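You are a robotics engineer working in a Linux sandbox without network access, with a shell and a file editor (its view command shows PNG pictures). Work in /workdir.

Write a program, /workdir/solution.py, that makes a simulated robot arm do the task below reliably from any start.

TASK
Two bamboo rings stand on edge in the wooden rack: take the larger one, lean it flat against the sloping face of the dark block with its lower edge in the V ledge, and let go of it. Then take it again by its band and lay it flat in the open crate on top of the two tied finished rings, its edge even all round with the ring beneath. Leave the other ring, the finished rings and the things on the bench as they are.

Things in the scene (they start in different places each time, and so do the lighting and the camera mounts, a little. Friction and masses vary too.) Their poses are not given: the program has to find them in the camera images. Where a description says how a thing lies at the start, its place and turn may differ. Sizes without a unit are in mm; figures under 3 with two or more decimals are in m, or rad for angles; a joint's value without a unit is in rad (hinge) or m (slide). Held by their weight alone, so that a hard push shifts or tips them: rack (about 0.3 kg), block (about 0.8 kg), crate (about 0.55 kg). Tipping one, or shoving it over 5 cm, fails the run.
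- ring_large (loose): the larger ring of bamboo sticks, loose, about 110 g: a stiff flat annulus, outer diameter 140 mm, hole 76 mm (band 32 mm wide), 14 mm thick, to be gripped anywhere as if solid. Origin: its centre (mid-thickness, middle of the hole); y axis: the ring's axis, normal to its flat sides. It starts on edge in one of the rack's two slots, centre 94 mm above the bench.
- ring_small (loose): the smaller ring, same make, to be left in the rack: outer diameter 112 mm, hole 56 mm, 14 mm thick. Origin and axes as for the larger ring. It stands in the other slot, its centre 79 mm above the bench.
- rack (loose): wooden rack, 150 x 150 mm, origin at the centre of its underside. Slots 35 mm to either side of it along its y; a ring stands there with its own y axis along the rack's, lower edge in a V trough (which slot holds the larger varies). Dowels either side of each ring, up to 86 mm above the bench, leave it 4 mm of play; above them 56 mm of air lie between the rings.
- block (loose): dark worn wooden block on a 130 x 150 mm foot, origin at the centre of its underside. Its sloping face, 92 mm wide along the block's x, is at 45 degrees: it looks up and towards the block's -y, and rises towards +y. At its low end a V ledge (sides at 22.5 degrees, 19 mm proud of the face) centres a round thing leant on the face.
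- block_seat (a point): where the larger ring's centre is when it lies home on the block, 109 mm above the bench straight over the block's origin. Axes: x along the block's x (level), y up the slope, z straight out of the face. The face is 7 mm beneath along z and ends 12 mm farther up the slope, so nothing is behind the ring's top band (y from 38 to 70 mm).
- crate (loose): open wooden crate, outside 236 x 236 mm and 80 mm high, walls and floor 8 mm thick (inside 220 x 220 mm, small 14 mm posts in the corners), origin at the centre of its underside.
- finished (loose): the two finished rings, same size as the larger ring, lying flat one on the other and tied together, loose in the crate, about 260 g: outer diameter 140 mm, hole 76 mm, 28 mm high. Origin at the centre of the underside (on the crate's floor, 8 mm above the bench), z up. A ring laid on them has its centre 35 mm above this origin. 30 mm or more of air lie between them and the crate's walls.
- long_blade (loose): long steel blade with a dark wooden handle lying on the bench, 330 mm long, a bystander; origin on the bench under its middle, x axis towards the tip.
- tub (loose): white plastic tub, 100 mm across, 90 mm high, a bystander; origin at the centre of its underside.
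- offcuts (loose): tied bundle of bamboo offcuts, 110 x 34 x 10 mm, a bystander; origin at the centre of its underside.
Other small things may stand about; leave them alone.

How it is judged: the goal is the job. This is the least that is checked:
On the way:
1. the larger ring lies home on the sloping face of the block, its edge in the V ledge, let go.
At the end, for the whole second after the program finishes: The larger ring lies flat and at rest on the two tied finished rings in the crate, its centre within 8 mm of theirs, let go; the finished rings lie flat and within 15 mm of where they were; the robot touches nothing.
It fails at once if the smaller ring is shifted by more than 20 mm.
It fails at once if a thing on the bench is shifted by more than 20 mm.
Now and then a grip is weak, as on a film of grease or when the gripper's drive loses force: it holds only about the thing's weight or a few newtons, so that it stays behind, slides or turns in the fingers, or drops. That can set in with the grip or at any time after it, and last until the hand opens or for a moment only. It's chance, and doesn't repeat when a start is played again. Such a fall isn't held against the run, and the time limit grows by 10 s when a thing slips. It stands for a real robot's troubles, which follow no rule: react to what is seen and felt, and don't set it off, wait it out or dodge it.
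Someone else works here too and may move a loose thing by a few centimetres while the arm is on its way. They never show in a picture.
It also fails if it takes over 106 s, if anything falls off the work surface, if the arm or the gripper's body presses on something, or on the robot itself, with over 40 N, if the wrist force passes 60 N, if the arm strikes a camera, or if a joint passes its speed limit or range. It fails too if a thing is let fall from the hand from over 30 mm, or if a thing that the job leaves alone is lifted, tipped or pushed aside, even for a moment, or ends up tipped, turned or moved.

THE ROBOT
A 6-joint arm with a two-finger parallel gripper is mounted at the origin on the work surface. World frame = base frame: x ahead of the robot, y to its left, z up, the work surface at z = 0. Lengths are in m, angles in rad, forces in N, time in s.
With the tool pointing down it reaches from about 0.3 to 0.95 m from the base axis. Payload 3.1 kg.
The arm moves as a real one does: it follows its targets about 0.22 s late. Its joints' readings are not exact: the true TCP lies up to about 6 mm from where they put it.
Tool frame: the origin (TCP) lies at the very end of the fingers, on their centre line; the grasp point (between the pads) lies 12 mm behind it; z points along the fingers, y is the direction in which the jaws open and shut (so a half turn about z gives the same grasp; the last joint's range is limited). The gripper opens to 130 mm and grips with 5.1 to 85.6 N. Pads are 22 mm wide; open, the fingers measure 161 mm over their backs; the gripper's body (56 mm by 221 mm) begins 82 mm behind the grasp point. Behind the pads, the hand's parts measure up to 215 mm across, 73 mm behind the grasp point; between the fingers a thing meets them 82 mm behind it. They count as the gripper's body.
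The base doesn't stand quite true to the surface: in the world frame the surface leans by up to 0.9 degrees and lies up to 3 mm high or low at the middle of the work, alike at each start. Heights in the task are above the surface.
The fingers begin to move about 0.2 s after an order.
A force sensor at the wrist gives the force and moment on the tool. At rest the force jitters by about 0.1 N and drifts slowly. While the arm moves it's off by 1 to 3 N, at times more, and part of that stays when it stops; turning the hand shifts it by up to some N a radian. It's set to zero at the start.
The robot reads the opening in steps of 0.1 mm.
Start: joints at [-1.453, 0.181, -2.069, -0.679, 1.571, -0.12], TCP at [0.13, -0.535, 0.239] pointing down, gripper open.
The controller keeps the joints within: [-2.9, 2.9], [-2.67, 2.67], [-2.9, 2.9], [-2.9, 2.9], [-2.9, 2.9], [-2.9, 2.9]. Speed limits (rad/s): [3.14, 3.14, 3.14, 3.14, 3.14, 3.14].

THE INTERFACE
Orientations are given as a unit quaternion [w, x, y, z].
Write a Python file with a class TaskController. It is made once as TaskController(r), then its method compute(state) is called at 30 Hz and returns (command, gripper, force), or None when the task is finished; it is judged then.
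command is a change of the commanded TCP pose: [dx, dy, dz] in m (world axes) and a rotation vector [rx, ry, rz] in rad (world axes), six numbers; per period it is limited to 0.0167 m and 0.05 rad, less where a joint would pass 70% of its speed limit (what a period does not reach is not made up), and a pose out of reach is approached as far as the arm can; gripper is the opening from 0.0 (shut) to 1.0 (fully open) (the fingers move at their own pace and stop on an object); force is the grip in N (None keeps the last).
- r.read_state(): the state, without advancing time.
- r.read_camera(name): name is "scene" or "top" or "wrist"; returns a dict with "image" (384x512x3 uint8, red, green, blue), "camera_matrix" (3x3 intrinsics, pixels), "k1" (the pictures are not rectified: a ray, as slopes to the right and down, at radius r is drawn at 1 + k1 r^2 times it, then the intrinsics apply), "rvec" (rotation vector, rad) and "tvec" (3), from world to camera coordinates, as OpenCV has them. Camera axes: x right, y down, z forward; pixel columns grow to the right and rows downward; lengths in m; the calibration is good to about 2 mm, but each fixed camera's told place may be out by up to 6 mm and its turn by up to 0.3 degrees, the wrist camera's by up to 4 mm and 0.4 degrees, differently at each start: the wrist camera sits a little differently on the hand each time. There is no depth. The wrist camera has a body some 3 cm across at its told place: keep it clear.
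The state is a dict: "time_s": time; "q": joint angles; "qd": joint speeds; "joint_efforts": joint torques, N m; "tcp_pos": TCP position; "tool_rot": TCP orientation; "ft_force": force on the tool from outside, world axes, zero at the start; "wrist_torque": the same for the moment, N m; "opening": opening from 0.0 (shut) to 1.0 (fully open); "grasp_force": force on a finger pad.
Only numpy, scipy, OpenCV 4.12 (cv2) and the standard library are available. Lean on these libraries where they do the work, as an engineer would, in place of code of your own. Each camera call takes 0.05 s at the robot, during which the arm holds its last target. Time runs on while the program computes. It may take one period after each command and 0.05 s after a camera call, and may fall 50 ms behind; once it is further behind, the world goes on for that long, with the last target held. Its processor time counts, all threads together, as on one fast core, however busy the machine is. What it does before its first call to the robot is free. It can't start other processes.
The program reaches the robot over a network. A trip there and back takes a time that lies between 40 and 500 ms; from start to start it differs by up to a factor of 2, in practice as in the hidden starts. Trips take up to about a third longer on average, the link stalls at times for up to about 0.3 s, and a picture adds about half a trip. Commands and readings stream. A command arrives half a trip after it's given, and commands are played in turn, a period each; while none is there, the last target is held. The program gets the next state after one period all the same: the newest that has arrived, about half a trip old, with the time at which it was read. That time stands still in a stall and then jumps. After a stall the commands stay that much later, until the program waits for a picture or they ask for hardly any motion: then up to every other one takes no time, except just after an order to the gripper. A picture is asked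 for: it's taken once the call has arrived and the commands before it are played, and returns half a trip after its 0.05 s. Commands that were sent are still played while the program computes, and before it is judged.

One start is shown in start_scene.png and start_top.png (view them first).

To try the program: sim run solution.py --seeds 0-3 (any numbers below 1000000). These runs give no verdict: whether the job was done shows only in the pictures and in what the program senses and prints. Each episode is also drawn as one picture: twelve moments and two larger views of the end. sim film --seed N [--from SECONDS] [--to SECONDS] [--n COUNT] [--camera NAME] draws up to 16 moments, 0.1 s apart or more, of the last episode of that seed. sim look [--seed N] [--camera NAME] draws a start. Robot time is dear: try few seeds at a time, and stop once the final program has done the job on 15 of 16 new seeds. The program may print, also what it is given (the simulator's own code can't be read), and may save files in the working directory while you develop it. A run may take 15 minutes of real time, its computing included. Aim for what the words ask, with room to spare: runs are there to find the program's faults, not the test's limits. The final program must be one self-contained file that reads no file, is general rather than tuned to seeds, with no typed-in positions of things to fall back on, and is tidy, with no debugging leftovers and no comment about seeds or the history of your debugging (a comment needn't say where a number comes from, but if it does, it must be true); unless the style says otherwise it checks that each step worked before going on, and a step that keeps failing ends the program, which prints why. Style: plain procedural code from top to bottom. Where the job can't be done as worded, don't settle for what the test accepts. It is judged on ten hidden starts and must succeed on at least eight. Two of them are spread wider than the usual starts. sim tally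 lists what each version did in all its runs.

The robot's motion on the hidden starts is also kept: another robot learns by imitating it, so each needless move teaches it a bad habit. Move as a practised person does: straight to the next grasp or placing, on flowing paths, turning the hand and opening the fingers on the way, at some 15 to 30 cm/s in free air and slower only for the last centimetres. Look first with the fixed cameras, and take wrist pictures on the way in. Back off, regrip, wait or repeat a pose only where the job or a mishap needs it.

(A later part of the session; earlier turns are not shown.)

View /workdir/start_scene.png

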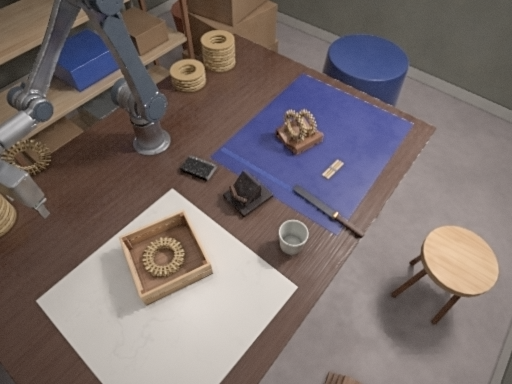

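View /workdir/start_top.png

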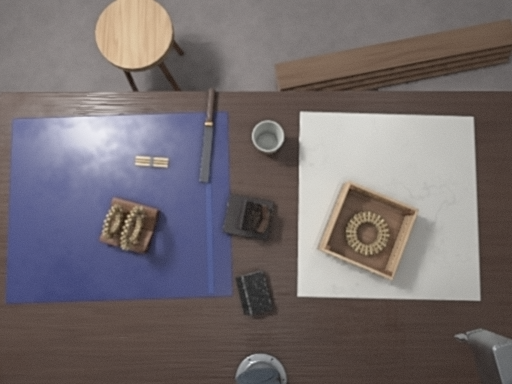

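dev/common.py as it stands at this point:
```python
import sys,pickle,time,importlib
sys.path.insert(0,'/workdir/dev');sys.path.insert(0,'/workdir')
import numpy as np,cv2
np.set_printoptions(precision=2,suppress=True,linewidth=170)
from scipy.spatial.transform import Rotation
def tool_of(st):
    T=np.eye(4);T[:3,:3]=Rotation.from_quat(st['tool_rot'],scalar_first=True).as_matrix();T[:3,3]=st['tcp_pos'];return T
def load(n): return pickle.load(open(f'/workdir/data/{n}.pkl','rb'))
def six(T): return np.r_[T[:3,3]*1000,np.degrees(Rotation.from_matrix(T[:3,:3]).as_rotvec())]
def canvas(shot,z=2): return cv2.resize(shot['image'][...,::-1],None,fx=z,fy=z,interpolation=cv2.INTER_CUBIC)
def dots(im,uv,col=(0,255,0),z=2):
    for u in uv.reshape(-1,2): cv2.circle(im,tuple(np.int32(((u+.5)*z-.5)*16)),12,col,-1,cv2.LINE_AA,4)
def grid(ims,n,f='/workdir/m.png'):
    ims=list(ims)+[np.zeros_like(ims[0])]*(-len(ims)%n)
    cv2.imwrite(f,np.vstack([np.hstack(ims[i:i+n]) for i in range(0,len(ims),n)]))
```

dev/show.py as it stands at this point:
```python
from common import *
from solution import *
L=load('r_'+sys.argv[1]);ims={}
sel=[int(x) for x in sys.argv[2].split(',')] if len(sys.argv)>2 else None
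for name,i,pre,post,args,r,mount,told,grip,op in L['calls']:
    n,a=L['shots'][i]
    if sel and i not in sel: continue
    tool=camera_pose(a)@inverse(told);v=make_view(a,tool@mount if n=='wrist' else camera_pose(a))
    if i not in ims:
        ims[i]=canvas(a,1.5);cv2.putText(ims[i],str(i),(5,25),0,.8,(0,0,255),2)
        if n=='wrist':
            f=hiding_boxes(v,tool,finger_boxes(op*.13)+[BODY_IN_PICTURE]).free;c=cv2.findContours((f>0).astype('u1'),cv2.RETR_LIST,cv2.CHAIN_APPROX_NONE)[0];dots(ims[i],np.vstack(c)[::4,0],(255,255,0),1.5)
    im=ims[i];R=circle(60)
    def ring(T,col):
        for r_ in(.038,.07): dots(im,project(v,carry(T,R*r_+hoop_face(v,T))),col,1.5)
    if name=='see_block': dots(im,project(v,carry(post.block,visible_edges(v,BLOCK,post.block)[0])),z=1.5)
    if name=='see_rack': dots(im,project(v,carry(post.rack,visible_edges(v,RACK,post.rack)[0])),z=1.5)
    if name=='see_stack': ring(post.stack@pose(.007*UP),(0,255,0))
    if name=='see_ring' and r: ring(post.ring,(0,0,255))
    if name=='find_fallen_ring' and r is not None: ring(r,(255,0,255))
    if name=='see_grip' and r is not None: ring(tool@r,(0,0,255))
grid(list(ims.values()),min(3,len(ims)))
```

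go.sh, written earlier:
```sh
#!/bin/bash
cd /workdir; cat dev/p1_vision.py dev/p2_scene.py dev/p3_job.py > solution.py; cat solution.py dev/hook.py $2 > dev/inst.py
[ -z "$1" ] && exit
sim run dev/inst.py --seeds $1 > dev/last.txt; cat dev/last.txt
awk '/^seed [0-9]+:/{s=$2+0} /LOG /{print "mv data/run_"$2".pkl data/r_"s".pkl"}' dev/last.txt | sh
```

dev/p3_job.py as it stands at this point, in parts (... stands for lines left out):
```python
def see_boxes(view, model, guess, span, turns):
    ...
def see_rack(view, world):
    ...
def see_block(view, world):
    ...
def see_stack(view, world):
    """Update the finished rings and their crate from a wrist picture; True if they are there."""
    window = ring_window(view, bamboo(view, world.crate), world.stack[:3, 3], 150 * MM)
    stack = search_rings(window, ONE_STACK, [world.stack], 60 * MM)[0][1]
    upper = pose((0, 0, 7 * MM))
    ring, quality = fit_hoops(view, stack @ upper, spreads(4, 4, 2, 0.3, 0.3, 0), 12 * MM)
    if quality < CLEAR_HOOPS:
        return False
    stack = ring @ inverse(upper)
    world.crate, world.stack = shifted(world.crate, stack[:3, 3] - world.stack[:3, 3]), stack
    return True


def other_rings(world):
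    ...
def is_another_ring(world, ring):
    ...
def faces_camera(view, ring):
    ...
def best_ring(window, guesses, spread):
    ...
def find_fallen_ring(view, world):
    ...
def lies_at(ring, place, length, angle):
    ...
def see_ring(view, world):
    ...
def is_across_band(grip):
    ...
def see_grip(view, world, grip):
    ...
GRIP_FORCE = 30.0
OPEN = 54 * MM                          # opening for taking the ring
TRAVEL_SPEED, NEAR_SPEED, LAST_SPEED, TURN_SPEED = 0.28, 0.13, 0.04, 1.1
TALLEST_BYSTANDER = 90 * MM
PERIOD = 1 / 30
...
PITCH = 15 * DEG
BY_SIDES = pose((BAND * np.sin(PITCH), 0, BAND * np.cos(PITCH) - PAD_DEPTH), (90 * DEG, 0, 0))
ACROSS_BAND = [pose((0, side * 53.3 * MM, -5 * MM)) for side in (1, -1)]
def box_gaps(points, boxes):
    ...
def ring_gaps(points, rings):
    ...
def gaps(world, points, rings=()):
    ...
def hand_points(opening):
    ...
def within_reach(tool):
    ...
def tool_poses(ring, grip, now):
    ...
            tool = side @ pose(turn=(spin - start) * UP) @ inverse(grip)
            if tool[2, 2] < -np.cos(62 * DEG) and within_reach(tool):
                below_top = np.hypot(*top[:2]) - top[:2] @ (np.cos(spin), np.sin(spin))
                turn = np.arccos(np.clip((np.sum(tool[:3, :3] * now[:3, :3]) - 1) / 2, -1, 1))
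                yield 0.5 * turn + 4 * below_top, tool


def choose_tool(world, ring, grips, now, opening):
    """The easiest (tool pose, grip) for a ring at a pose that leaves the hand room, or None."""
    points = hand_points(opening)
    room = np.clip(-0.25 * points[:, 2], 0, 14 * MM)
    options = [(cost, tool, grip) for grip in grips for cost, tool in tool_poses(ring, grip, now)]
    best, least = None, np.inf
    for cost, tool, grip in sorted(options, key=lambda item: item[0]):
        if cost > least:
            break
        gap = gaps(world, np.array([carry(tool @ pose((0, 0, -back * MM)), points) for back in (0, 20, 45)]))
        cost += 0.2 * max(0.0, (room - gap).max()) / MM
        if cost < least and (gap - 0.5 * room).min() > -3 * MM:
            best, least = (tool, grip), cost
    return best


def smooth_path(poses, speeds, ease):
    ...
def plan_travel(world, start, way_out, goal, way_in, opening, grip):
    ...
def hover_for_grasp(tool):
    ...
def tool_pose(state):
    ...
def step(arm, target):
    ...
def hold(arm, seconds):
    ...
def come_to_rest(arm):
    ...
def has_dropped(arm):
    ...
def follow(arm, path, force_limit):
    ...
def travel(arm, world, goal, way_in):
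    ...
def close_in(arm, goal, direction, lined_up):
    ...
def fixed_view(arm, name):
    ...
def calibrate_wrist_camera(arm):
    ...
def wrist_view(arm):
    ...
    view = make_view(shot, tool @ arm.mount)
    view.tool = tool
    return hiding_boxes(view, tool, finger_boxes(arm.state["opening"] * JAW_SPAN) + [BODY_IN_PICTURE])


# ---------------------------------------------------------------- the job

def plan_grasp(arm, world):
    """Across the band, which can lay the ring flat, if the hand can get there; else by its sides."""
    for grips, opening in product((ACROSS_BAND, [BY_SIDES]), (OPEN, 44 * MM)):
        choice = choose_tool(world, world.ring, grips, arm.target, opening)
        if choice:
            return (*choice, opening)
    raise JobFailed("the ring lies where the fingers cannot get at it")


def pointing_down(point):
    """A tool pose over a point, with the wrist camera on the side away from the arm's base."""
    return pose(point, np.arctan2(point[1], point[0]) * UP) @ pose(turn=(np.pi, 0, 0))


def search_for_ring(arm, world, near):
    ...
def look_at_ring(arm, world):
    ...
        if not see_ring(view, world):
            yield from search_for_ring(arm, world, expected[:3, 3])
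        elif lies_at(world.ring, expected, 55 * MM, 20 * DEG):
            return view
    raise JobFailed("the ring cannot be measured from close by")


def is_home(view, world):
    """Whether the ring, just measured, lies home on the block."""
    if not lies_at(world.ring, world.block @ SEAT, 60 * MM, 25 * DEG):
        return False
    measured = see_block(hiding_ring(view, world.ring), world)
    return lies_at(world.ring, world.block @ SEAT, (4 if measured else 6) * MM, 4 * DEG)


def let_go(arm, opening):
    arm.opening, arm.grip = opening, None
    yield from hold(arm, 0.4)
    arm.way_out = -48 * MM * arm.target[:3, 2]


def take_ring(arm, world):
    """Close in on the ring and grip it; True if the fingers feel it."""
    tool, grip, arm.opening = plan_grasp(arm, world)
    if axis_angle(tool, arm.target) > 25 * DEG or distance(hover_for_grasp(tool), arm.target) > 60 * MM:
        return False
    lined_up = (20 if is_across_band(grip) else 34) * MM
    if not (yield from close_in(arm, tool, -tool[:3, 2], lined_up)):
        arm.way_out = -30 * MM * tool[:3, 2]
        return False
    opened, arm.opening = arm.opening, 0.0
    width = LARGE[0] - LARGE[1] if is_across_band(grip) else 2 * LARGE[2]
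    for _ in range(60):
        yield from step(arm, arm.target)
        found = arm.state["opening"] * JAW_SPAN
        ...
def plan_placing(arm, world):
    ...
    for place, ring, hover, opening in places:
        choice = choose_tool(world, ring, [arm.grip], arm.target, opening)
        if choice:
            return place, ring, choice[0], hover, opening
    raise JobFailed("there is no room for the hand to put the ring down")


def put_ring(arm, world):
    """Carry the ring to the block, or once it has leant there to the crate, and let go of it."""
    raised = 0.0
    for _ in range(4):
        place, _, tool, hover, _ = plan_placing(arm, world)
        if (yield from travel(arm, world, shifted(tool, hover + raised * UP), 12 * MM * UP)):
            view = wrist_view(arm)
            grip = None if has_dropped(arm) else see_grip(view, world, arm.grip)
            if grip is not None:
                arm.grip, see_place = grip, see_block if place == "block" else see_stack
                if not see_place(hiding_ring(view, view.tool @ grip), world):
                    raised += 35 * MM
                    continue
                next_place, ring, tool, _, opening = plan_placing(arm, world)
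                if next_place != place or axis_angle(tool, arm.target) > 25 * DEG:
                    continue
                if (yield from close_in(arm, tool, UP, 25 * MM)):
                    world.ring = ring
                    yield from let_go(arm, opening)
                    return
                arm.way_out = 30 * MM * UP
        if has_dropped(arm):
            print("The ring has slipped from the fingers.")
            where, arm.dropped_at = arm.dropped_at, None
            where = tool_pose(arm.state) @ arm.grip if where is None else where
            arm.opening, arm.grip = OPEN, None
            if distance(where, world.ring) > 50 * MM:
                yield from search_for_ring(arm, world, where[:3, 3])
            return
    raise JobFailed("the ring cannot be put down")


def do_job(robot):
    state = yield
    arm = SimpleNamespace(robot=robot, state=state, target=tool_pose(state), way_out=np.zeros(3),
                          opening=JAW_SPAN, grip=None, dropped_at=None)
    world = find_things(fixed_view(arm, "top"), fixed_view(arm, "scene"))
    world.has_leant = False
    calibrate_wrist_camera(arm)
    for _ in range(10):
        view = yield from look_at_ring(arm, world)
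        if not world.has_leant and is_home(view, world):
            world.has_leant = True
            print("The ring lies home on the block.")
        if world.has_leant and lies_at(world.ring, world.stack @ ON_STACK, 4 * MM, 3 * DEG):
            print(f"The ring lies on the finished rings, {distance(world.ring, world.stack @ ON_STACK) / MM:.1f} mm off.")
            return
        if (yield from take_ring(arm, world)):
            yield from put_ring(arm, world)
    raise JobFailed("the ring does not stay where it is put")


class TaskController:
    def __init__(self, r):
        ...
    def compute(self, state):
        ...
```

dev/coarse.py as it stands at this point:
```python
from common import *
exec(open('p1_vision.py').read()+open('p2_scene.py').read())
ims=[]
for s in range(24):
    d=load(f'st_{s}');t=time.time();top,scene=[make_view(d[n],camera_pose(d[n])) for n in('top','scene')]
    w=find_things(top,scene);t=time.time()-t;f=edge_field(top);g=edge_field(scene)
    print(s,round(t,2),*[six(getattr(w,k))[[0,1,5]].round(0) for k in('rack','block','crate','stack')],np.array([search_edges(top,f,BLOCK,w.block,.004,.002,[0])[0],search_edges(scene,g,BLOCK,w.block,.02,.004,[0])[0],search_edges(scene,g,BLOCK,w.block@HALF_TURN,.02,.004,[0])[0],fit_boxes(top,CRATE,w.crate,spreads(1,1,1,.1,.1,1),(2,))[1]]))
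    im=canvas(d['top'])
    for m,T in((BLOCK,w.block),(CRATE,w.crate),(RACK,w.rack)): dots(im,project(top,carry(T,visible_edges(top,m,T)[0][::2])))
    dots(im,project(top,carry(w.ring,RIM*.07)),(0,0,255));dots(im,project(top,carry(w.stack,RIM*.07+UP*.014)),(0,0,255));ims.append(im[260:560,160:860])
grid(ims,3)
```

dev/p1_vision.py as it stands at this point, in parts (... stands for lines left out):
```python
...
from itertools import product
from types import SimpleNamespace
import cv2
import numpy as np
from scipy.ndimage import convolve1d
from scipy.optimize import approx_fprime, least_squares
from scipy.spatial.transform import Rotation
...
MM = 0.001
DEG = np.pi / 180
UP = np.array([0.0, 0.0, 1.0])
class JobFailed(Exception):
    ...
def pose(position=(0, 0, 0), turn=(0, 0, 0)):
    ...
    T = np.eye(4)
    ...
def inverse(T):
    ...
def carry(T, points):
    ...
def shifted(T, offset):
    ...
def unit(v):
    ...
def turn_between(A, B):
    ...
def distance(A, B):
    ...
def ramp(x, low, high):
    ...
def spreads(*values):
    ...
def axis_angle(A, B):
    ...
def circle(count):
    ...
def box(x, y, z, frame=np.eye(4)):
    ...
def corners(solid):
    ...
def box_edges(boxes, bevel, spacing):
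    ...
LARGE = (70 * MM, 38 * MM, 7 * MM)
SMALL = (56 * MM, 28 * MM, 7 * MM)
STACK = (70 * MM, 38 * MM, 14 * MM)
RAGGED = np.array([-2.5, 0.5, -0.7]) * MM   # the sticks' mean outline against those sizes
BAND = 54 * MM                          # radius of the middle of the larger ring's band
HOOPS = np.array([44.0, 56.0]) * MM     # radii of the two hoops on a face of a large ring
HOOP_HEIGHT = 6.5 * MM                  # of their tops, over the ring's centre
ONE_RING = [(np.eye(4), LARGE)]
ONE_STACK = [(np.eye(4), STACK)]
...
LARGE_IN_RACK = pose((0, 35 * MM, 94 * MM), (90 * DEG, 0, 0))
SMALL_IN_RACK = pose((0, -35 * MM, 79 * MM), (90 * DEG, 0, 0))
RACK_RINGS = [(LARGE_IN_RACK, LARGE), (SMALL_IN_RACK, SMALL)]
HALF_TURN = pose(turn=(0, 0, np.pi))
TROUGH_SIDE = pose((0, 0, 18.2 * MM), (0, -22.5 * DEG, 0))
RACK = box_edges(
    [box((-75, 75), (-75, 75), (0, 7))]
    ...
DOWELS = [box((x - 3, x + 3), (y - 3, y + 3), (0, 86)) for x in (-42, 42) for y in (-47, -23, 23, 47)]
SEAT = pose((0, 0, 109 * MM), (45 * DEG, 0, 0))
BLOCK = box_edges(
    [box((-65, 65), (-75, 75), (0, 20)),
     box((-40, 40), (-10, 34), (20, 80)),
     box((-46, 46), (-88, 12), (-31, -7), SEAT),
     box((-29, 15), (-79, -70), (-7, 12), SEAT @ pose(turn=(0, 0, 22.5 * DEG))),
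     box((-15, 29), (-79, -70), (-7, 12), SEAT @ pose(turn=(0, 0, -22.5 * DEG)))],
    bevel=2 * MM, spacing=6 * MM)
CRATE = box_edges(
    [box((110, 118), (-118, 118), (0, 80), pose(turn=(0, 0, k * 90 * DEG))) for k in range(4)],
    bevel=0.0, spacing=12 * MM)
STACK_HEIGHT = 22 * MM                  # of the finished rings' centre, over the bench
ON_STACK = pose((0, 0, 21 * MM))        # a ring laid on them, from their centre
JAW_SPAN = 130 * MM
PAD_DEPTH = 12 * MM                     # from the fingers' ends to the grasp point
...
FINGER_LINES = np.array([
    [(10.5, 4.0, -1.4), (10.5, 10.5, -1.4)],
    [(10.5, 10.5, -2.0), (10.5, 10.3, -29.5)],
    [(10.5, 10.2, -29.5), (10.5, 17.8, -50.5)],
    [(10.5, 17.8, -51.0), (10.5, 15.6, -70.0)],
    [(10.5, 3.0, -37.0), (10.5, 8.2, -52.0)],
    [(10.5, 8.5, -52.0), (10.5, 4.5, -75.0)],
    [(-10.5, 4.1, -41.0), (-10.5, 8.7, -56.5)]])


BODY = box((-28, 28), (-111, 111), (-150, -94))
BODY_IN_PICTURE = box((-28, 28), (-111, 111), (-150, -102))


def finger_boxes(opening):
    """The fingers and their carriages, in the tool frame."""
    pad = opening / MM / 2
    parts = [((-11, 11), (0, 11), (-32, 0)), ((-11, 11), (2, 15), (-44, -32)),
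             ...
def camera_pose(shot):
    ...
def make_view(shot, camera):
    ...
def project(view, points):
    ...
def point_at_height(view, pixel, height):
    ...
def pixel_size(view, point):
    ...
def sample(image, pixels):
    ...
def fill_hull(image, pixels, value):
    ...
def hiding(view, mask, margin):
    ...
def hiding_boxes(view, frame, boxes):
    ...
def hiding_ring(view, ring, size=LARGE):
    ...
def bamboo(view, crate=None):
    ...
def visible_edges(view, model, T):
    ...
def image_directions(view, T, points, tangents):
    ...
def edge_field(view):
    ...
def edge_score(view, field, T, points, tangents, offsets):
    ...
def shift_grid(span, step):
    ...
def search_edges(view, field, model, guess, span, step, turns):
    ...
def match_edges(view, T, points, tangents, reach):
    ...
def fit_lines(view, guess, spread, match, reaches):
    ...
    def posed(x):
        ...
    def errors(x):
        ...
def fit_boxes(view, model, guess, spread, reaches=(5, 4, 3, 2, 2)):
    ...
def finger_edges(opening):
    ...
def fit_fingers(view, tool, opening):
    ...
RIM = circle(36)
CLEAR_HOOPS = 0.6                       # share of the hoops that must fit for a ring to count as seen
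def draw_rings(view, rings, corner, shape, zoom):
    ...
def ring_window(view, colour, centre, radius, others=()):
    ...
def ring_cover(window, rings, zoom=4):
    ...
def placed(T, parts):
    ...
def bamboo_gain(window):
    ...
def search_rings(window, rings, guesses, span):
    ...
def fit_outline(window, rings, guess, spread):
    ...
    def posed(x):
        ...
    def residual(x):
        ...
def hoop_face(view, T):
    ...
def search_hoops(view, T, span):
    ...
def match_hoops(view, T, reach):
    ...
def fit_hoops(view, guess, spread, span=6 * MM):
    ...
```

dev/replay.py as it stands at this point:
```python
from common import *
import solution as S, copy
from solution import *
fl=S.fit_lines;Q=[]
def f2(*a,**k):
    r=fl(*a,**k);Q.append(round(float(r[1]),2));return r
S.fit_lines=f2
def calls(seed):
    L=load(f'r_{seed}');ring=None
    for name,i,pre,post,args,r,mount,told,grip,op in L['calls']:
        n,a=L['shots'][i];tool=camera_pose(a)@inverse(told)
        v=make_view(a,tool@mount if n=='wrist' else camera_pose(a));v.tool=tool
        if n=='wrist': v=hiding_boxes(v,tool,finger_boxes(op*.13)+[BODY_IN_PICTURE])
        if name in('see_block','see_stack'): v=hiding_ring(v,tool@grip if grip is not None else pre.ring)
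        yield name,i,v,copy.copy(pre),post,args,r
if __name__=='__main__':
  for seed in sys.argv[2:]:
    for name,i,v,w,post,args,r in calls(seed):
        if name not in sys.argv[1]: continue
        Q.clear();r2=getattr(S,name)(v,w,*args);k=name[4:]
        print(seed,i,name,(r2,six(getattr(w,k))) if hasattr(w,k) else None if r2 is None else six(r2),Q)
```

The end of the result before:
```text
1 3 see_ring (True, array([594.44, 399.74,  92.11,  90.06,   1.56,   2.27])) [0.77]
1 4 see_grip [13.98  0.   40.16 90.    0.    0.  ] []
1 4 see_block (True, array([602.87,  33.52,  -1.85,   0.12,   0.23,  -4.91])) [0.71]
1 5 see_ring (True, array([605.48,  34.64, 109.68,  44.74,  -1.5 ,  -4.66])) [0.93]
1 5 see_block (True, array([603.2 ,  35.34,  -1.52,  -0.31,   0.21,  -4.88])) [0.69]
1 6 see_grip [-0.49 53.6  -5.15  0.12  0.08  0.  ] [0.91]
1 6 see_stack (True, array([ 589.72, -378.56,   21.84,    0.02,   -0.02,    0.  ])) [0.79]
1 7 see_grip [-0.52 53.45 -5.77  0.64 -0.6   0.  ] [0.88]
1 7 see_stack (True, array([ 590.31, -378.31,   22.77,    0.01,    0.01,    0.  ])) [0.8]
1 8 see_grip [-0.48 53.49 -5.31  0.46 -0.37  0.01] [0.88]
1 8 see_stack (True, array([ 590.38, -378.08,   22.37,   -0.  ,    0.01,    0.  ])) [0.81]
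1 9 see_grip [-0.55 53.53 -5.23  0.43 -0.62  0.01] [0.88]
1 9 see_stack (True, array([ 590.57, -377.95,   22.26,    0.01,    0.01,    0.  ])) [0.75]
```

```bash
cd /workdir/dev; sed -i 's/(4 if measured else 6) \* MM/(5 if measured else 7) * MM/' p3_job.py; ./go.sh 0-3 | grep -v -e plan_travel -e peaks_
```

```text
seed 0: ran (25.0 s, 0.89 s of it while the program computed)
  peaks (forces smoothed over 0.04 s; joint_speed as a share of its limit): {'wrist_N': 2.89, 'joint_speed': 0.33}
  printed:
    [0.0] calibrate_wrist_camera (0.04s) [ 1.6 -1.4  0.5 -0.1  0.   0.1] 0.9
    [6.73] see_rack (0.07s) True [490.  326.    0.1] moved [-11.5   2.4   0.1   0.1   0.    0.5] q 0.78
    [6.73] see_ring (0.07s) True [477.3 293.5  94.1] moved [-11.1   2.4   0.1   0.3  -0.1   0.5] q 0.78
    [6.82] rest waited 0.00 [ 1.3 -0.9  3.1 -0.1 -0.4  0. ]
    [8.65] take True 13.9 30.0 err [ 0.3  0.5 -0.2  0.  -0.   0.1] F [ 0.3 -1.4  0.4]
    [11.48] see_grip (0.01s) [ 1.9 -0.   6.9  0.  -0.  -0. ] q 0.78 o (0.9, array([ 1.9, -0. ,  6.9])) open 13.9
    [11.48] see_block (0.02s) True [561.9  -7.3  -1.5] moved [-7.2  1.8 -1.5 -0.5  0.5  0.1] q 0.76
    [11.57] rest waited 0.09 [0.  1.2 0.3 0.1 0.  0. ]
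    [16.02] see_ring (0.02s) True [563.5  -6.6 109.7] moved [ 0.7 -0.5  0.3  0.  -0.9 -0.8] q 0.87
    [16.02] see_block (0.02s) True [562.1  -6.4  -1.7] moved [ 0.1  0.9 -0.2  0.2 -0.1 -0. ] q 0.67
    [16.02] is_home (0.02s) True [0.7 1.  2.3] 1.1
    The ring lies home on the block.
    [16.08] rest waited -0.00 [ 0.  -0.8 -0.1 -0.2  0.   0.1]
    [17.77] take True 32.2 28.0 err [ 0.1 -0.1 -0.4  0.1  0.1 -0.2] F [-0.  -0.  -0.5]
    [20.32] see_grip (0.02s) [-0.4  0.  -0.7  0.7 -1.2  0. ] q 0.87 o (0.9, array([ 1.9, -0. ,  6.9])) open 32.2
    [20.32] see_stack (0.03s) True [ 532.1 -300.2   21.9] moved [-3.7  5.3 -0.3  0.1  0.   0. ] q 0.79
    [20.52] rest waited 0.14 [ 0.7  0.9 -0.   0.3 -0.2 -0. ]
    [23.53] see_ring (0.02s) True [ 531.7 -300.6   43.5] moved [-0.4 -0.4 -0.6  0.4 -0.2 -0. ] q 0.93
    The ring lies on the finished rings, 0.8 mm off.
    LOG dc584c
seed 1: ran (27.63 s, 0.82 s of it while the program computed)
  peaks (forces smoothed over 0.04 s; joint_speed as a share of its limit): {'wrist_N': 2.82, 'joint_speed': 0.33}
  printed:
    [0.0] calibrate_wrist_camera (0.04s) [ 1.1  2.5 -0.2 -0.   0.   0.1] 0.9
    [7.63] see_rack (0.06s) True [596.6 364.9  -2. ] moved [-0.6 -2.7 -2.   0.1 -0.5 -2.1] q 0.76
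    [7.63] see_ring (0.06s) True [594.3 399.7  92. ] moved [-0.1 -2.7 -2.   0.1 -0.5 -2.1] q 0.76
    [7.71] rest waited 0.00 [ 1.2 -0.9  3.1  0.1 -0.4  0. ]
    [9.53] take True 13.9 30.4 err [ 0.3  0.5 -0.1  0.  -0.   0. ] F [ 1.5 -2.1 -2.6]
    [12.88] see_grip (0.01s) [0. 0. 0. 0. 0. 0.] q 0.76 o (0.9, array([2.1, 0. , 1.3])) open 13.9
    [12.88] see_block (0.02s) True [602.9  33.6  -1.9] moved [ 5.4 -0.8 -1.9  0.2  0.2  3. ] q 0.7
    [12.88] rest waited -0.00 [ 0.2  1.5  0.4  0.2 -0.   0.1]
    [17.41] see_ring (0.02s) True [605.4  34.7 109.5] moved [ 2.1  1.2  0.5 -0.4  0.2  0.2] q 0.93
    [17.41] see_block (0.02s) True [603.2  35.3  -1.1] moved [ 0.4  1.7  0.8 -0.4  0.  -0.1] q 0.67
    [17.41] is_home (0.02s) True [1.8 0.5 1.7] 0.3
    The ring lies home on the block.
    [17.46] rest waited 0.00 [ 0.1 -1.3 -0.2 -0.3  0.1  0. ]
    [19.23] take True 32.3 28.2 err [-0.1 -0.  -0.4  0.1  0.  -0.1] F [ 0.3 -0.3  0.3]
    [22.31] see_grip (0.02s) [-0.4  0.3 -0.3  0.1  0.2 -0. ] q 0.91 o (0.9, array([2.1, 0. , 1.3])) open 32.2
    [22.31] see_stack (0.02s) True [ 589.6 -378.6   21.7] moved [ 6.5 -1.9 -0.2  0.  -0.   0. ] q 0.79
    [22.43] rest waited 0.08 [ 0.2  1.2 -0.3  0.3 -0.2 -0. ]
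    [26.12] see_ring (0.02s) True [ 589.7 -378.7   43.1] moved [ 0.1 -0.1 -0.8  0.7 -0.   0. ] q 0.93
    The ring lies on the finished rings, 0.4 mm off.
    LOG b8bfad
seed 2: ran (38.38 s, 2.39 s of it while the program computed)
  peaks (forces smoothed over 0.04 s; joint_speed as a share of its limit): {'wrist_N': 9.33, 'joint_speed': 0.38}; upsets: ['block was moved 19 mm at 11.5 s']
  printed:
    [0.0] calibrate_wrist_camera (0.04s) [ 2.5 -0.6 -1.5  0.1  0.  -0.1] 0.92
    [6.78] see_rack (0.06s) True [577.8 294.4  -0.7] moved [-8.6  2.5 -0.7 -0.   0.2 -0.7] q 0.74
    [6.78] see_ring (0.06s) True [578.7 329.5  93.2] moved [-7.9  2.6 -0.8 -0.   0.2 -0.7] q 0.74
    [6.85] rest waited 0.00 [ 1.2 -0.9  3.3  0.1 -0.4  0. ]
    [8.61] take True 13.9 30.0 err [ 0.4  0.6 -0.3  0.1 -0.   0.1] F [ 0.2  0.5 -0.3]
    [11.38] see_grip (0.02s) [0. 0. 0. 0. 0. 0.] q 0.74 o (0.93, array([ 1.1,  0. , -1.8])) open 13.9
    [11.38] see_block (0.03s) True [504.2  97.8  -1.8] moved [-8.9  3.9 -1.8 -0.5  0.2 -0.7] q 0.82
    [11.53] rest waited 0.10 [0.4 1.8 0.  0.2 0.1 0.1]
    [15.92] find_fallen_ring (0.63s) (array([376.9,  90.5,  35.3]), array([30.7, 18. , 93.4]))
    [15.92] see_ring (0.65s) True [376.9  90.5  35.3] moved [-127.7   -8.5  -73.8  -54.3   17.9    9.7] q 0.0
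    [18.79] find_fallen_ring (0.55s) (array([372.1,  94.1,  21.3]), array([16. , 10.6, 98.1]))
    [18.79] see_ring (0.57s) True [372.1  94.1  21.3] moved [ -4.8   3.7 -14.1   3.7  -9.2  -2.8] q 0.0
    [18.79] is_home (0.00s) False [-132.   -67.1  -55. ] 51.5
    [19.37] rest waited 0.00 [-0.1 -1.3 -0.6 -0.2  0.1 -0.1]
    [21.27] take True 33.0 29.3 err [ 0.2  0.   0.3 -0.  -0.   0. ] F [-0.2 -0.   0.3]
    [24.7] see_grip (0.02s) [-0.9 -0.7 -0.2 -0.   0.4  0. ] q 0.88 o None open 33.0
    [24.7] see_block (0.15s) True [522.4  90.9   1.5] moved [18.2 -6.9  3.3  0.2 -0.2 -0.3] q 0.73
    [24.88] rest waited 0.00 [-0.2 -0.2 -0.1 -0.1 -0.   0.1]
    [29.51] see_ring (0.02s) True [522.8  92.  111.4] moved [ 0.3  0.3 -0.9 -1.4 -0.7 -0.7] q 0.91
    [29.51] see_block (0.02s) True [522.4  88.3  -0.4] moved [ 0.  -2.6 -1.9 -0.  -0.2  0.2] q 0.66
    [29.51] is_home (0.02s) True [ 0.6  4.2 -0.2] 1.7
    The ring lies home on the block.
    [29.62] rest waited 0.06 [-0.2 -0.  -0.   0.   0.1 -0.1]
    [31.29] take True 32.9 29.3 err [ 0.5 -0.   0.2 -0.  -0.1  0.1] F [-0.1 -0.2 -0.6]
    [33.76] see_grip (0.02s) [-1.   0.6  0.1  0.3 -1.5  0. ] q 0.88 o None open 32.9
    [33.76] see_stack (0.03s) True [ 565.9 -181.    21.6] moved [-6.1  6.4 -0.4  0.  -0.   0. ] q 0.77
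    [33.92] rest waited 0.12 [ 0.4  1.3  0.4  0.2 -0.   0.1]
    [36.87] see_ring (0.02s) True [ 566.3 -182.3   43.9] moved [ 0.4 -1.3  0.2  0.2  0.1  0. ] q 0.93
    The ring lies on the finished rings, 1.9 mm off.
    LOG 197124
seed 3: ran (32.57 s, 1.1 s of it while the program computed)
  peaks (forces smoothed over 0.04 s; joint_speed as a share of its limit): {'wrist_N': 2.79, 'joint_speed': 0.33}; upsets: ['block was moved 25 mm at 16.5 s']
  printed:
    [0.0] calibrate_wrist_camera (0.03s) [-0.7 -0.3  0.9 -0.   0.   0.1] 0.89
    [7.32] see_rack (0.06s) True [405.5 384.8   0.1] moved [-5.9  6.5  0.1  0.  -0.  -0.7] q 0.61
    [7.32] see_ring (0.06s) True [393.2 416.8  94.1] moved [-5.4  6.   0.1 -0.4 -0.2 -0.7] q 0.61
    [7.42] rest waited 0.00 [ 1.4 -0.8  3.1  0.2 -0.3  0. ]
    [9.28] take True 13.9 30.2 err [ 0.1  0.5 -0.1  0.   0.   0. ] F [ 0.8  0.1 -1.4]
    The ring has slipped from the fingers.
    [12.28] see_rack (0.07s) True [405.4 384.8  -0.2] moved [-0.1 -0.  -0.3  0.1 -0.   0. ] q 0.62
    [12.28] see_ring (0.07s) True [393.  416.7  93.9] moved [-0.1 -0.2 -0.3  0.6  0.1  0. ] q 0.62
    [12.37] rest waited 0.00 [ 0.5 -0.1  0.4 -0.1 -0.1  0. ]
    [14.16] take True 13.9 30.5 err [-0.4  0.5 -0.6  0.1  0.1 -0. ] F [ 2.  -1.3 -1.9]
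    [17.47] see_grip (0.02s) [0. 0. 0. 0. 0. 0.] q 0.62 o (0.91, array([3.6, 0. , 3.7])) open 13.9
    [17.47] see_block (0.21s) True [567.6 148.6  -1.3] moved [-18.5  30.4  -1.2   0.6   0.   -0.5] q 0.63
    [17.67] rest waited 0.00 [-0.8  0.8 -0.6  0.2  0.1 -0. ]
    [22.41] see_ring (0.02s) True [569.8 150.  110.1] moved [ 2.2  2.2  0.5 -1.1 -0.3 -0.2] q 0.93
    [22.41] see_block (0.02s) True [567.8 149.1  -2.3] moved [ 0.3  0.4 -1.   0.1 -0.4  0.3] q 0.62
    [22.41] is_home (0.02s) True [2.9 3.7 1.1] 1.2
    The ring lies home on the block.
    [22.44] rest waited -0.00 [ 0.4 -0.5  0.5 -0.2 -0.   0. ]
    [24.23] take True 32.2 29.8 err [-0.1 -0.  -0.5  0.1  0.  -0.1] F [ 0.5 -1.3 -1.7]
    [27.15] see_grip (0.02s) [-0.7  0.  -0.2  0.5  0.2 -0. ] q 0.85 o (0.91, array([3.6, 0. , 3.7])) open 32.1
    [27.15] see_stack (0.02s) True [ 612.8 -207.6   21.4] moved [-2.5 11.3 -0.8  0.  -0.   0. ] q 0.79
    [27.28] rest waited 0.13 [ 0.   1.3 -0.4  0.3 -0.1 -0. ]
    [31.0] see_ring (0.03s) True [ 612.6 -208.2   42.7] moved [-0.2 -0.6 -0.9  1.   0.3  0. ] q 0.93
    The ring lies on the finished rings, 0.7 mm off.
    LOG 4fbec9
seed 0 drawn, picture: /workdir/pics/film_31_0.png
seed 1 drawn, picture: /workdir/pics/film_31_1.png
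seed 2 drawn, picture: /workdir/pics/film_31_2.png
seed 3 drawn, picture: /workdir/pics/film_31_3.png
4 run
```

```bash
cd /workdir/dev; export OMP_NUM_THREADS=1; python3 - <<'E'
from common import *
for s,t0,b in((2,11.5,(504,98,0)),(3,16.5,(580,124,0))):
    L=load(f'r_{s}');last=-1
    for st,o,T in L['ticks']:
        t=st['time_s']
        if t0-1.6<t<t0+(2.6 if s==2 else 1) and t-last>.13:
            last=t;p=st['tcp_pos']*1000;d=p-b;print(s,round(t,2),p.round(),'dxy',np.hypot(*d[:2]).round(),'d',np.linalg.norm(d).round(),'dseat',np.linalg.norm(d-[0,0,109]).round(),st['ft_force'].round(1),round(st['opening']*130,1))
E
python3 show.py 2; cd ..; sim film --seed 2 --from 10.6 --to 14.4 --n 16 --camera wrist
```

View /workdir/m.png

```text
2 9.92 [576. 329. 223.] dxy 242.0 d 329.0 dseat 268.0 [-0.5  0.8 -1.2] 13.9
2 10.07 [575. 324. 250.] dxy 237.0 d 345.0 dseat 276.0 [0.4 1.2 0. ] 13.9
2 10.22 [570. 309. 265.] dxy 222.0 d 345.0 dseat 271.0 [1.2 1.6 1.2] 13.9
2 10.35 [559. 285. 263.] dxy 195.0 d 328.0 dseat 249.0 [ 0.2  1.2 -1.1] 13.9
2 10.48 [548. 255. 255.] dxy 163.0 d 303.0 dseat 219.0 [-0.7  1.6 -1.2] 13.9
2 10.65 [532. 215. 242.] dxy 120.0 d 270.0 dseat 179.0 [ 0.8  1.8 -2.5] 13.9
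2 10.81 [518. 177. 229.] dxy 80.0 d 242.0 dseat 144.0 [-0.6  1.2 -1.7] 13.9
2 11.46 [497. 118. 201.] dxy 22.0 d 202.0 dseat 94.0 [-0.4  1.4 -1.8] 13.9
2 11.59 [496. 118. 200.] dxy 21.0 d 201.0 dseat 94.0 [-0.2  1.4 -2. ] 13.9
2 11.74 [496. 117. 200.] dxy 21.0 d 201.0 dseat 93.0 [-0.3  1.4 -1.8] 13.9
2 11.89 [496. 117. 200.] dxy 21.0 d 201.0 dseat 93.0 [-0.2  1.2 -1.8] 13.9
2 12.03 [496. 117. 200.] dxy 20.0 d 201.0 dseat 93.0 [-0.1  1.3 -1.7] 13.9
2 12.16 [496. 117. 198.] dxy 21.0 d 199.0 dseat 92.0 [ 0.1  1.6 -1.2] 13.9
2 12.29 [492. 121. 190.] dxy 26.0 d 192.0 dseat 85.0 [-0.3  0.7 -1.3] 13.9
2 12.45 [489. 125. 174.] dxy 31.0 d 177.0 dseat 72.0 [-0.   1.3 -1.4] 13.9
2 12.58 [488. 126. 159.] dxy 32.0 d 162.0 dseat 59.0 [-0.3  0.9 -2.6] 13.9
2 12.74 [488. 126. 146.] dxy 32.0 d 150.0 dseat 49.0 [ 0.1  1.4 -1.9] 13.9
2 12.88 [489. 125. 140.] dxy 31.0 d 144.0 dseat 44.0 [-1.6  1.3  3.9] 13.9
2 13.02 [490. 124. 139.] dxy 30.0 d 143.0 dseat 43.0 [-1.   0.4  7.7] 13.9
2 13.18 [488. 126. 136.] dxy 32.0 d 140.0 dseat 42.0 [-1.1  0.8 -1.9] 22.1
2 13.31 [488. 126. 136.] dxy 33.0 d 139.0 dseat 42.0 [-0.2  1.5 -0.9] 50.3
2 13.46 [488. 126. 135.] dxy 32.0 d 139.0 dseat 42.0 [-0.3  1.1 -0.7] 53.9
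2 13.59 [488. 126. 135.] dxy 32.0 d 139.0 dseat 42.0 [-0.1  1.1 -0.3] 54.0
2 13.72 [486. 128. 138.] dxy 35.0 d 142.0 dseat 45.0 [-0.6  0.7 -1.8] 54.0
2 13.86 [486. 137. 146.] dxy 43.0 d 152.0 dseat 56.0 [-0.1  0.9 -2. ] 54.0
2 14.03 [486. 149. 159.] dxy 54.0 d 168.0 dseat 74.0 [ 0.2  1.1 -0.2] 54.0
3 14.91 [390. 416. 136.] dxy 349.0 d 374.0 dseat 350.0 [-0.   0.7  1.4] 13.9
3 15.07 [388. 415. 142.] dxy 348.0 d 376.0 dseat 350.0 [-1.7 -0.9 -1.8] 13.9
3 15.23 [389. 416. 162.] dxy 348.0 d 384.0 dseat 353.0 [-2.3 -0.6 -1.5] 13.9
3 15.39 [389. 416. 187.] dxy 349.0 d 396.0 dseat 357.0 [-0.6  0.7 -1.7] 13.9
3 15.54 [390. 416. 215.] dxy 349.0 d 409.0 dseat 364.0 [-0.6 -0.2 -1.3] 13.9
3 15.71 [391. 414. 246.] dxy 346.0 d 424.0 dseat 372.0 [-0.9  0.3 -0.2] 13.9
3 15.84 [398. 404. 262.] dxy 334.0 d 424.0 dseat 367.0 [-2.   0.3 -0.5] 13.9
3 16.0 [415. 380. 268.] dxy 305.0 d 405.0 dseat 343.0 [-0.9  0.1 -0.4] 13.9
3 16.13 [433. 353. 264.] dxy 272.0 d 379.0 dseat 313.0 [-1.8 -0.  -1.5] 13.9
3 16.27 [454. 324. 258.] dxy 236.0 d 350.0 dseat 279.0 [-0.9  0.1 -0.2] 13.9
3 16.43 [480. 287. 249.] dxy 191.0 d 314.0 dseat 237.0 [-2.4  0.  -0.7] 13.9
3 16.57 [500. 257. 242.] dxy 155.0 d 287.0 dseat 204.0 [-0.9 -0.2 -0.4] 13.9
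3 16.7 [521. 227. 234.] dxy 118.0 d 262.0 dseat 172.0 [-1.7 -1.3 -0.2] 13.9
picture: /workdir/pics/part_0_2.png
```

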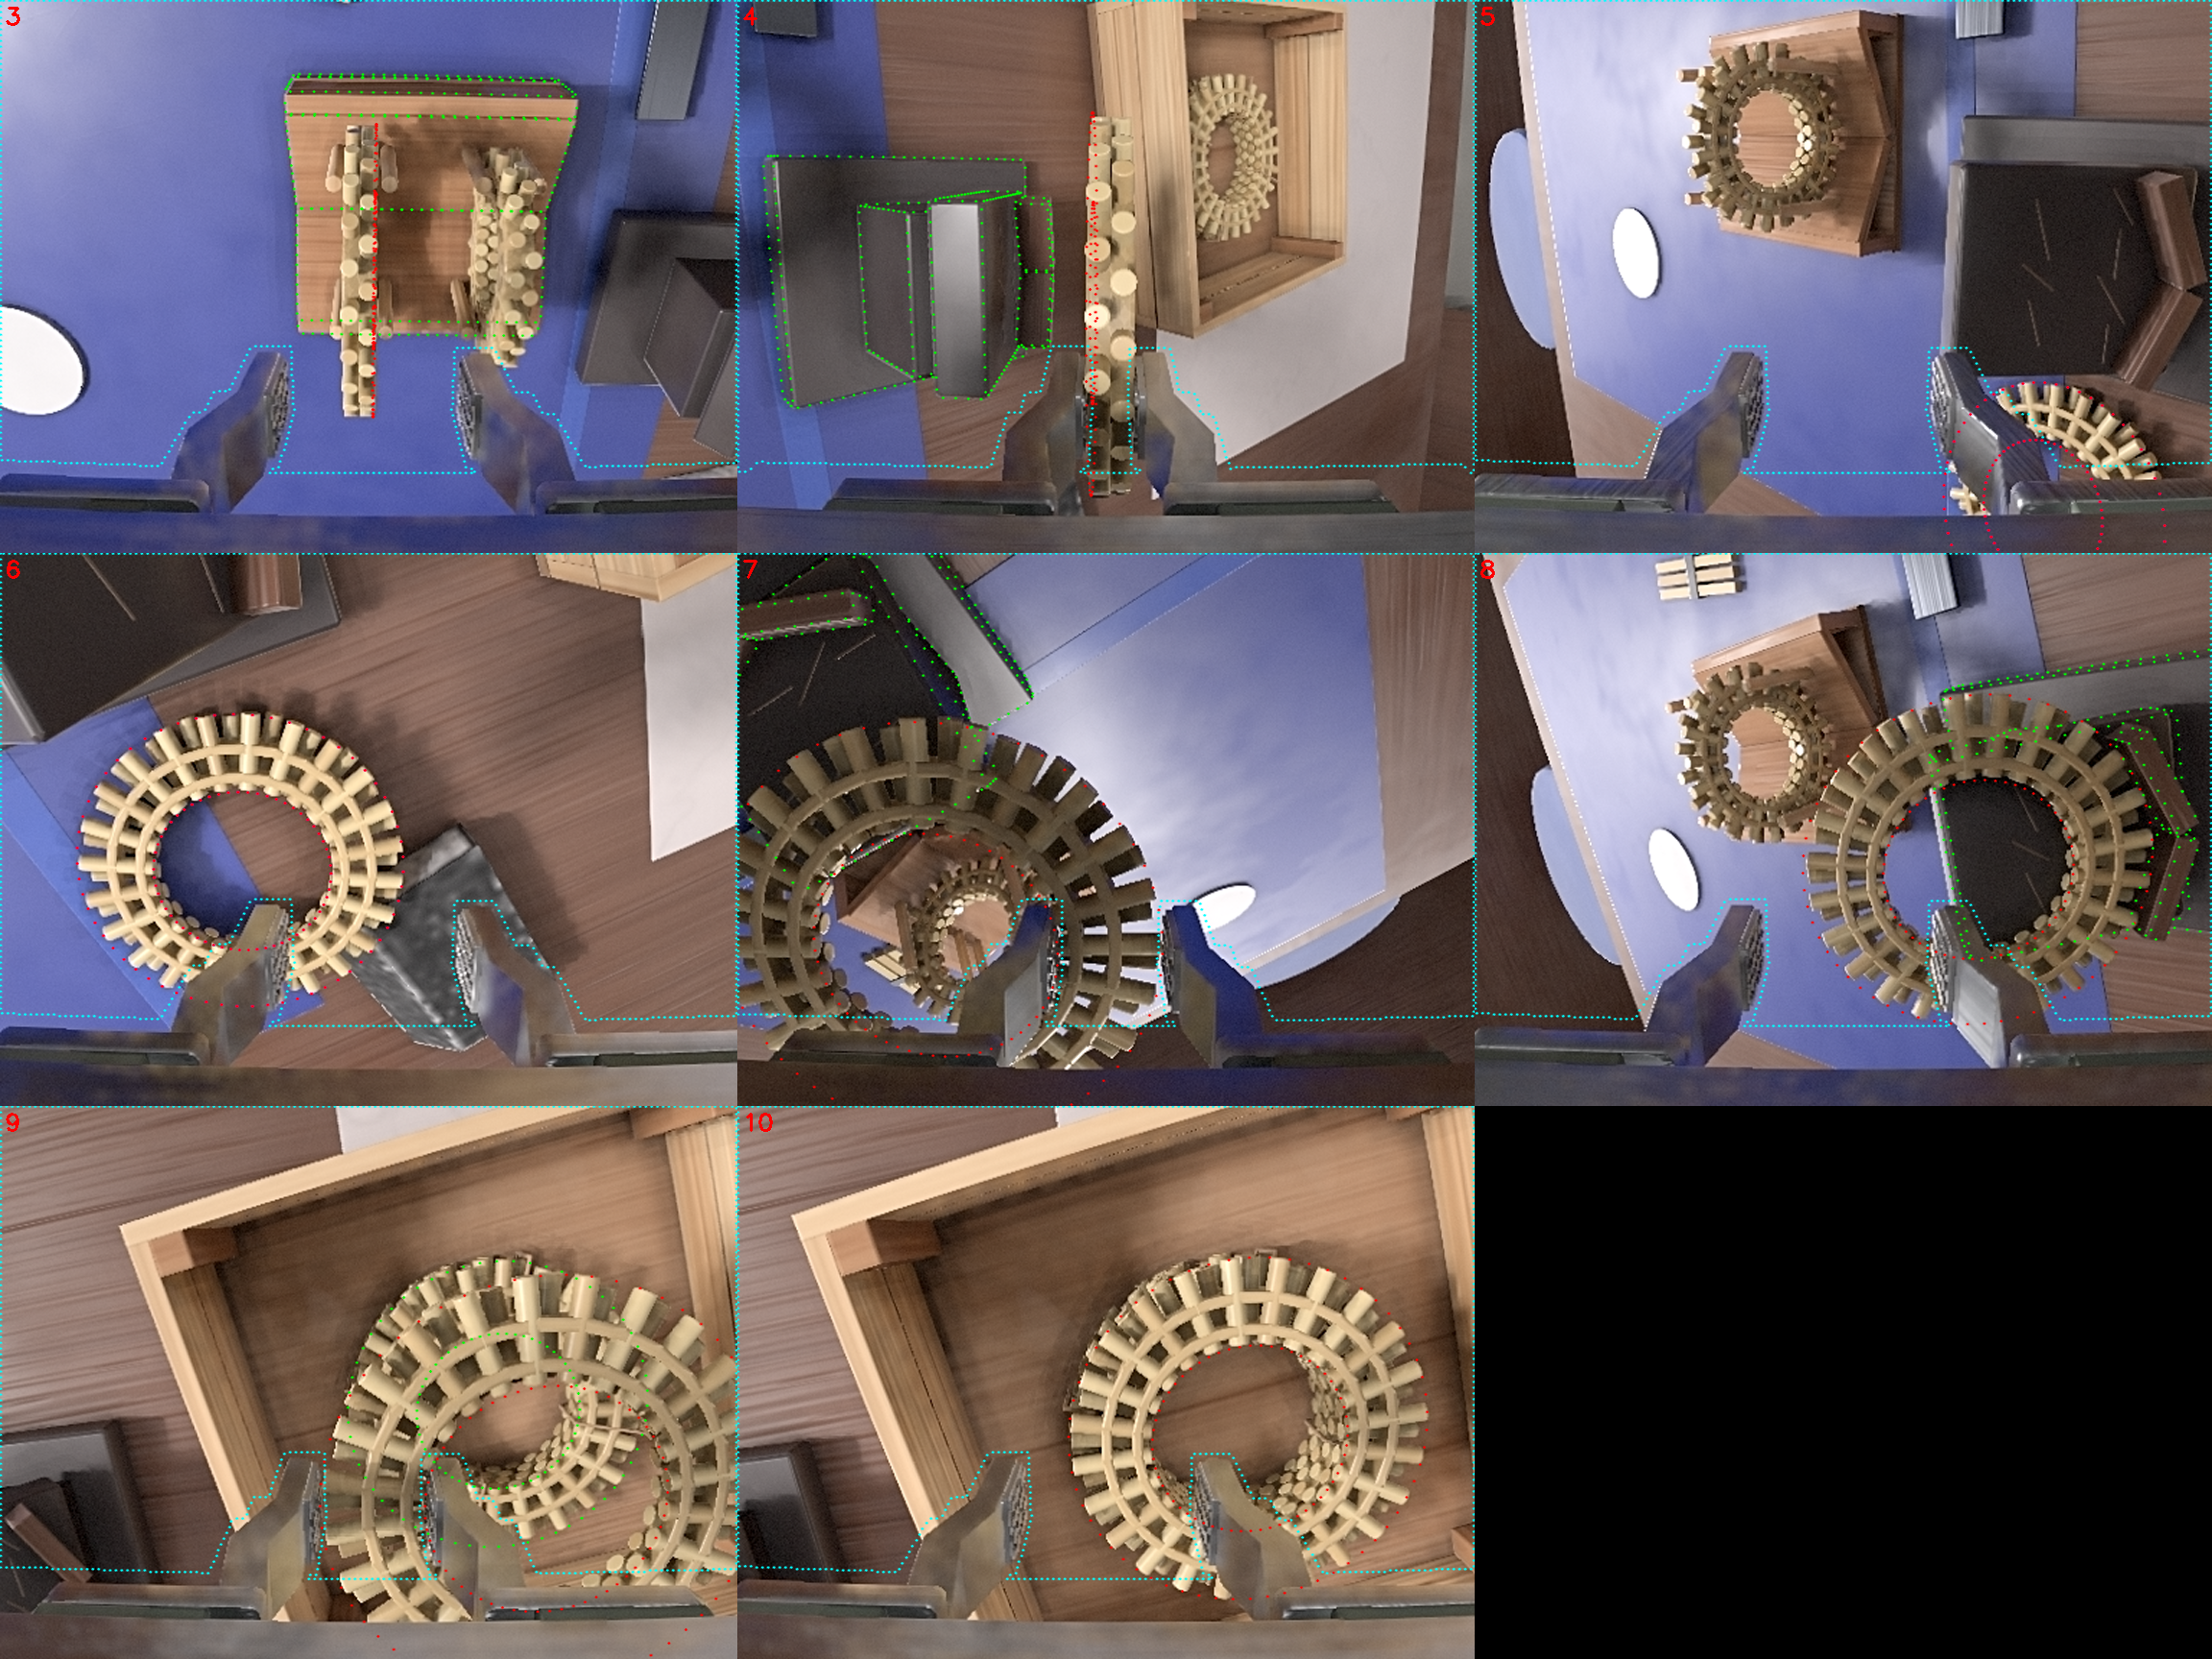

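```bash
cd /workdir/dev; export OMP_NUM_THREADS=1; python3 - <<'E'
s=open('p1_vision.py').read()
s=s.replace("BODY_IN_PICTURE = box((-28, 28), (-111, 111), (-150, -102))","BODY_IN_PICTURE = [box((-28, 28), (y, y + 40), (-150, -103)) for y in (-60, -20, 20)]")
open('p1_vision.py','w').write(s)
s=open('p3_job.py').read()
s=s.replace("[BODY_IN_PICTURE]","BODY_IN_PICTURE")
# home / stacked checks
a=s.index('def is_home');b=s.index('def let_go')
s=s[:a]+'''def is_home(view, world):
    """Whether the ring, just measured, lies home on the block."""
    if not lies_at(world.ring, world.block @ SEAT, 60 * MM, 25 * DEG):
        return False
    if lies_at(world.ring, world.block @ SEAT, 4.5 * MM, 3 * DEG):
        return True
    see_block(hiding_ring(view, world.ring), world)
    return lies_at(world.ring, world.block @ SEAT, 5 * MM, 4 * DEG)


def is_stacked(view, world):
    """Whether the ring, just measured, lies evenly on the finished rings, as far as they show."""
    if not lies_at(world.ring, world.stack @ ON_STACK, 60 * MM, 3 * DEG):
        return False
    window = ring_window(view, bamboo(view, world.crate), world.stack[:3, 3], 150 * MM, [(world.ring, LARGE)])
    stack = search_rings(window, ONE_STACK, [world.stack], 50 * MM)[0][1]
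    stack = fit_outline(window, ONE_STACK, stack, spreads(5, 5, 0, 0, 0, 0))[0]
    if distance(stack, world.stack) > 6 * MM:
        move_stack(world, stack)
    return lies_at(world.ring, world.stack @ ON_STACK, 4 * MM, 3 * DEG)


'''+s[b:]
s=s.replace('''    stack = ring @ inverse(upper)
    world.crate, world.stack = shifted(world.crate, stack[:3, 3] - world.stack[:3, 3]), stack
    return True
''','''    move_stack(world, ring @ inverse(upper))
    return True


def move_stack(world, stack):
    world.crate, world.stack = shifted(world.crate, stack[:3, 3] - world.stack[:3, 3]), stack
''')
s=s.replace("if world.has_leant and lies_at(world.ring, world.stack @ ON_STACK, 4 * MM, 3 * DEG):\n            print(f\"The ring lies on the finished rings, {distance(world.ring, world.stack @ ON_STACK) / MM:.1f} mm off.\")",
"if world.has_leant and is_stacked(view, world):\n            off = distance(world.ring, world.stack @ ON_STACK)\n            print(f\"The ring lies on the finished rings, {off / MM:.1f} mm off their centre.\")")
a=s.index('def put_ring');b=s.index('def do_job')
s=s[:a]+'''def look_at_place(arm, world, place):
    """Measure the ring in the hand and the place it goes to; True if both were made out."""
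    view = wrist_view(arm)
    grip = None if has_dropped(arm) else see_grip(view, world, arm.grip)
    if grip is None:
        return False
    arm.grip = grip
    return (see_block if place == "block" else see_stack)(hiding_ring(view, view.tool @ grip), world)


def safe_to_let_go(arm, world):
    """A last look on the block, since a ring let go of beside the ledge would roll off."""
    seen = look_at_place(arm, world, "block")
    if has_dropped(arm) or not (seen or is_across_band(arm.grip)):
        return False
    return lies_at(arm.target @ arm.grip, world.block @ SEAT, 7 * MM, 8 * DEG)


def put_ring(arm, world):
    """Carry the ring to the block, or once it has leant there to the crate, and let go of it."""
    raised = 0.0
    for _ in range(5):
        if has_dropped(arm):
            print("The ring has slipped from the fingers.")
            where = tool_pose(arm.state) @ arm.grip if arm.dropped_at is None else arm.dropped_at
            arm.opening, arm.grip, arm.dropped_at = OPEN, None, None
            if distance(where, world.ring) > 50 * MM:
                yield from search_for_ring(arm, world, where[:3, 3])
            return
        place, _, tool, hover, _ = plan_placing(arm, world)
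        if not (yield from travel(arm, world, shifted(tool, hover + raised * UP), 12 * MM * UP)):
            continue
        if not look_at_place(arm, world, place):
            raised += 30 * MM
            continue
        next_place, ring, tool, _, opening = plan_placing(arm, world)
        if next_place != place or axis_angle(tool, arm.target) > 25 * DEG:
            continue
        arrived = yield from close_in(arm, tool, UP, 25 * MM)
        if arrived and (place == "stack" or safe_to_let_go(arm, world)):
            world.ring = ring
            yield from let_go(arm, opening)
            return
        arm.way_out = 30 * MM * UP
    raise JobFailed("the ring cannot be put down")


'''+s[b:]
a=s.index('def plan_grasp');b=s.index('def pointing_down')
s=s[:a]+'''def likely_prop(world):
    """A ring that lies aslant, not on the block, leans on something at its high side."""
    axis = world.ring[:3, 2] * np.sign(world.ring[2, 2])
    if not 0.2 < axis[2] < 0.995 or lies_at(world.ring, world.block @ SEAT, 60 * MM, 25 * DEG):
        return []
    high_side = world.ring[:3, 3] + LARGE[0] * unit(UP - axis[2] * axis)
    return [box((0, 80), (-35, 35), (0, 90), on_bench(high_side, np.arctan2(-axis[1], -axis[0])))]


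def plan_grasp(arm, world):
    """(Tool pose, grip, opening): across the band if the hand can get there, else by the sides."""
    def cost_on_block(grip):
        return min([cost for cost, _ in tool_poses(world.block @ SEAT, grip, arm.target)], default=np.inf)

    choices = [ACROSS_BAND, [BY_SIDES]]
    if not world.has_leant:
        choices.insert(0, [min(ACROSS_BAND, key=cost_on_block)])
    for props, grips, opening in product((likely_prop(world), []), choices, (OPEN, 44 * MM)):
        choice = choose_tool(world, world.ring, grips, arm.target, opening, props)
        if choice:
            return (*choice, opening)
    raise JobFailed("the ring lies where the fingers cannot get at it")


'''+s[b:]
s=s.replace("def choose_tool(world, ring, grips, now, opening):","def choose_tool(world, ring, grips, now, opening, props=()):")
s=s.replace('''        gap = gaps(world, np.array([carry(tool @ pose((0, 0, -back * MM)), points) for back in (0, 20, 45)]))
''','''        swept = np.array([carry(tool @ pose((0, 0, -back * MM)), points) for back in (0, 20, 45)])
        gap = np.minimum(gaps(world, swept), box_gaps(swept, props) if props else np.inf)
''')
open('p3_job.py','w').write(s)
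E
sed -i 's/\[BODY_IN_PICTURE\]/BODY_IN_PICTURE/' show.py replay.py; ./go.sh; cat > t1.py <<'E'
from replay import *
fo=S.fit_outline;O=[]
def f3(*a): r=fo(*a);O.append(r);return r
S.fit_outline=f3
for seed in sys.argv[1:]:
    C=list(calls(seed))
    for name,i,v,w,post,args,r in C:
        if name=='see_grip' and not is_across_band(args[0]):
            see_grip(v,w,BY_SIDES);print(seed,i,'pinch',(inverse(v.tool)@O[-1][0]-BY_SIDES)[:3,3]*1000,O[-1][1])
    name,i,v,w,post,args,r=C[-1]
    for off in((0,0,0),(.01,0,0),(0,-.025,0)):
        w=copy.copy(post);w.stack=shifted(w.stack,off);t=time.time();print('   ',is_stacked(v,w),(O[-1][0]-post.stack)[:3,3]*1000,round(time.time()-t,2),end='')
    print()
E
python3 t1.py 0 1 2 3
```

```text
0 4 pinch [ 0.99 -0.   -2.82] 0.8811243
    True [ 0.29 -0.94 -0.  ] 0.01    True [ 0.55 -1.39  0.  ] 0.01    True [ 0.48 -1.25  0.  ] 0.01
1 4 pinch [ 1.95 -0.   -4.21] 0.8888147
    True [1.25 1.48 0.  ] 0.01    True [1.12 1.65 0.  ] 0.01    True [1.19 1.52 0.  ] 0.01
2 4 pinch [ 1.09 -0.   -2.84] 0.9257177
    True [-0.03 -0.19 -0.  ] 0.01    True [ 0.13 -0.14 -0.  ] 0.01    True [ 0.18 -0.15 -0.  ] 0.01
3 5 pinch [ 2.76  0.   -6.16] 0.90097064
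    True [1.22 0.93 0.  ] 0.01    True [1.21 0.74 0.  ] 0.01    True [1.2  0.94 0.  ] 0.01
```

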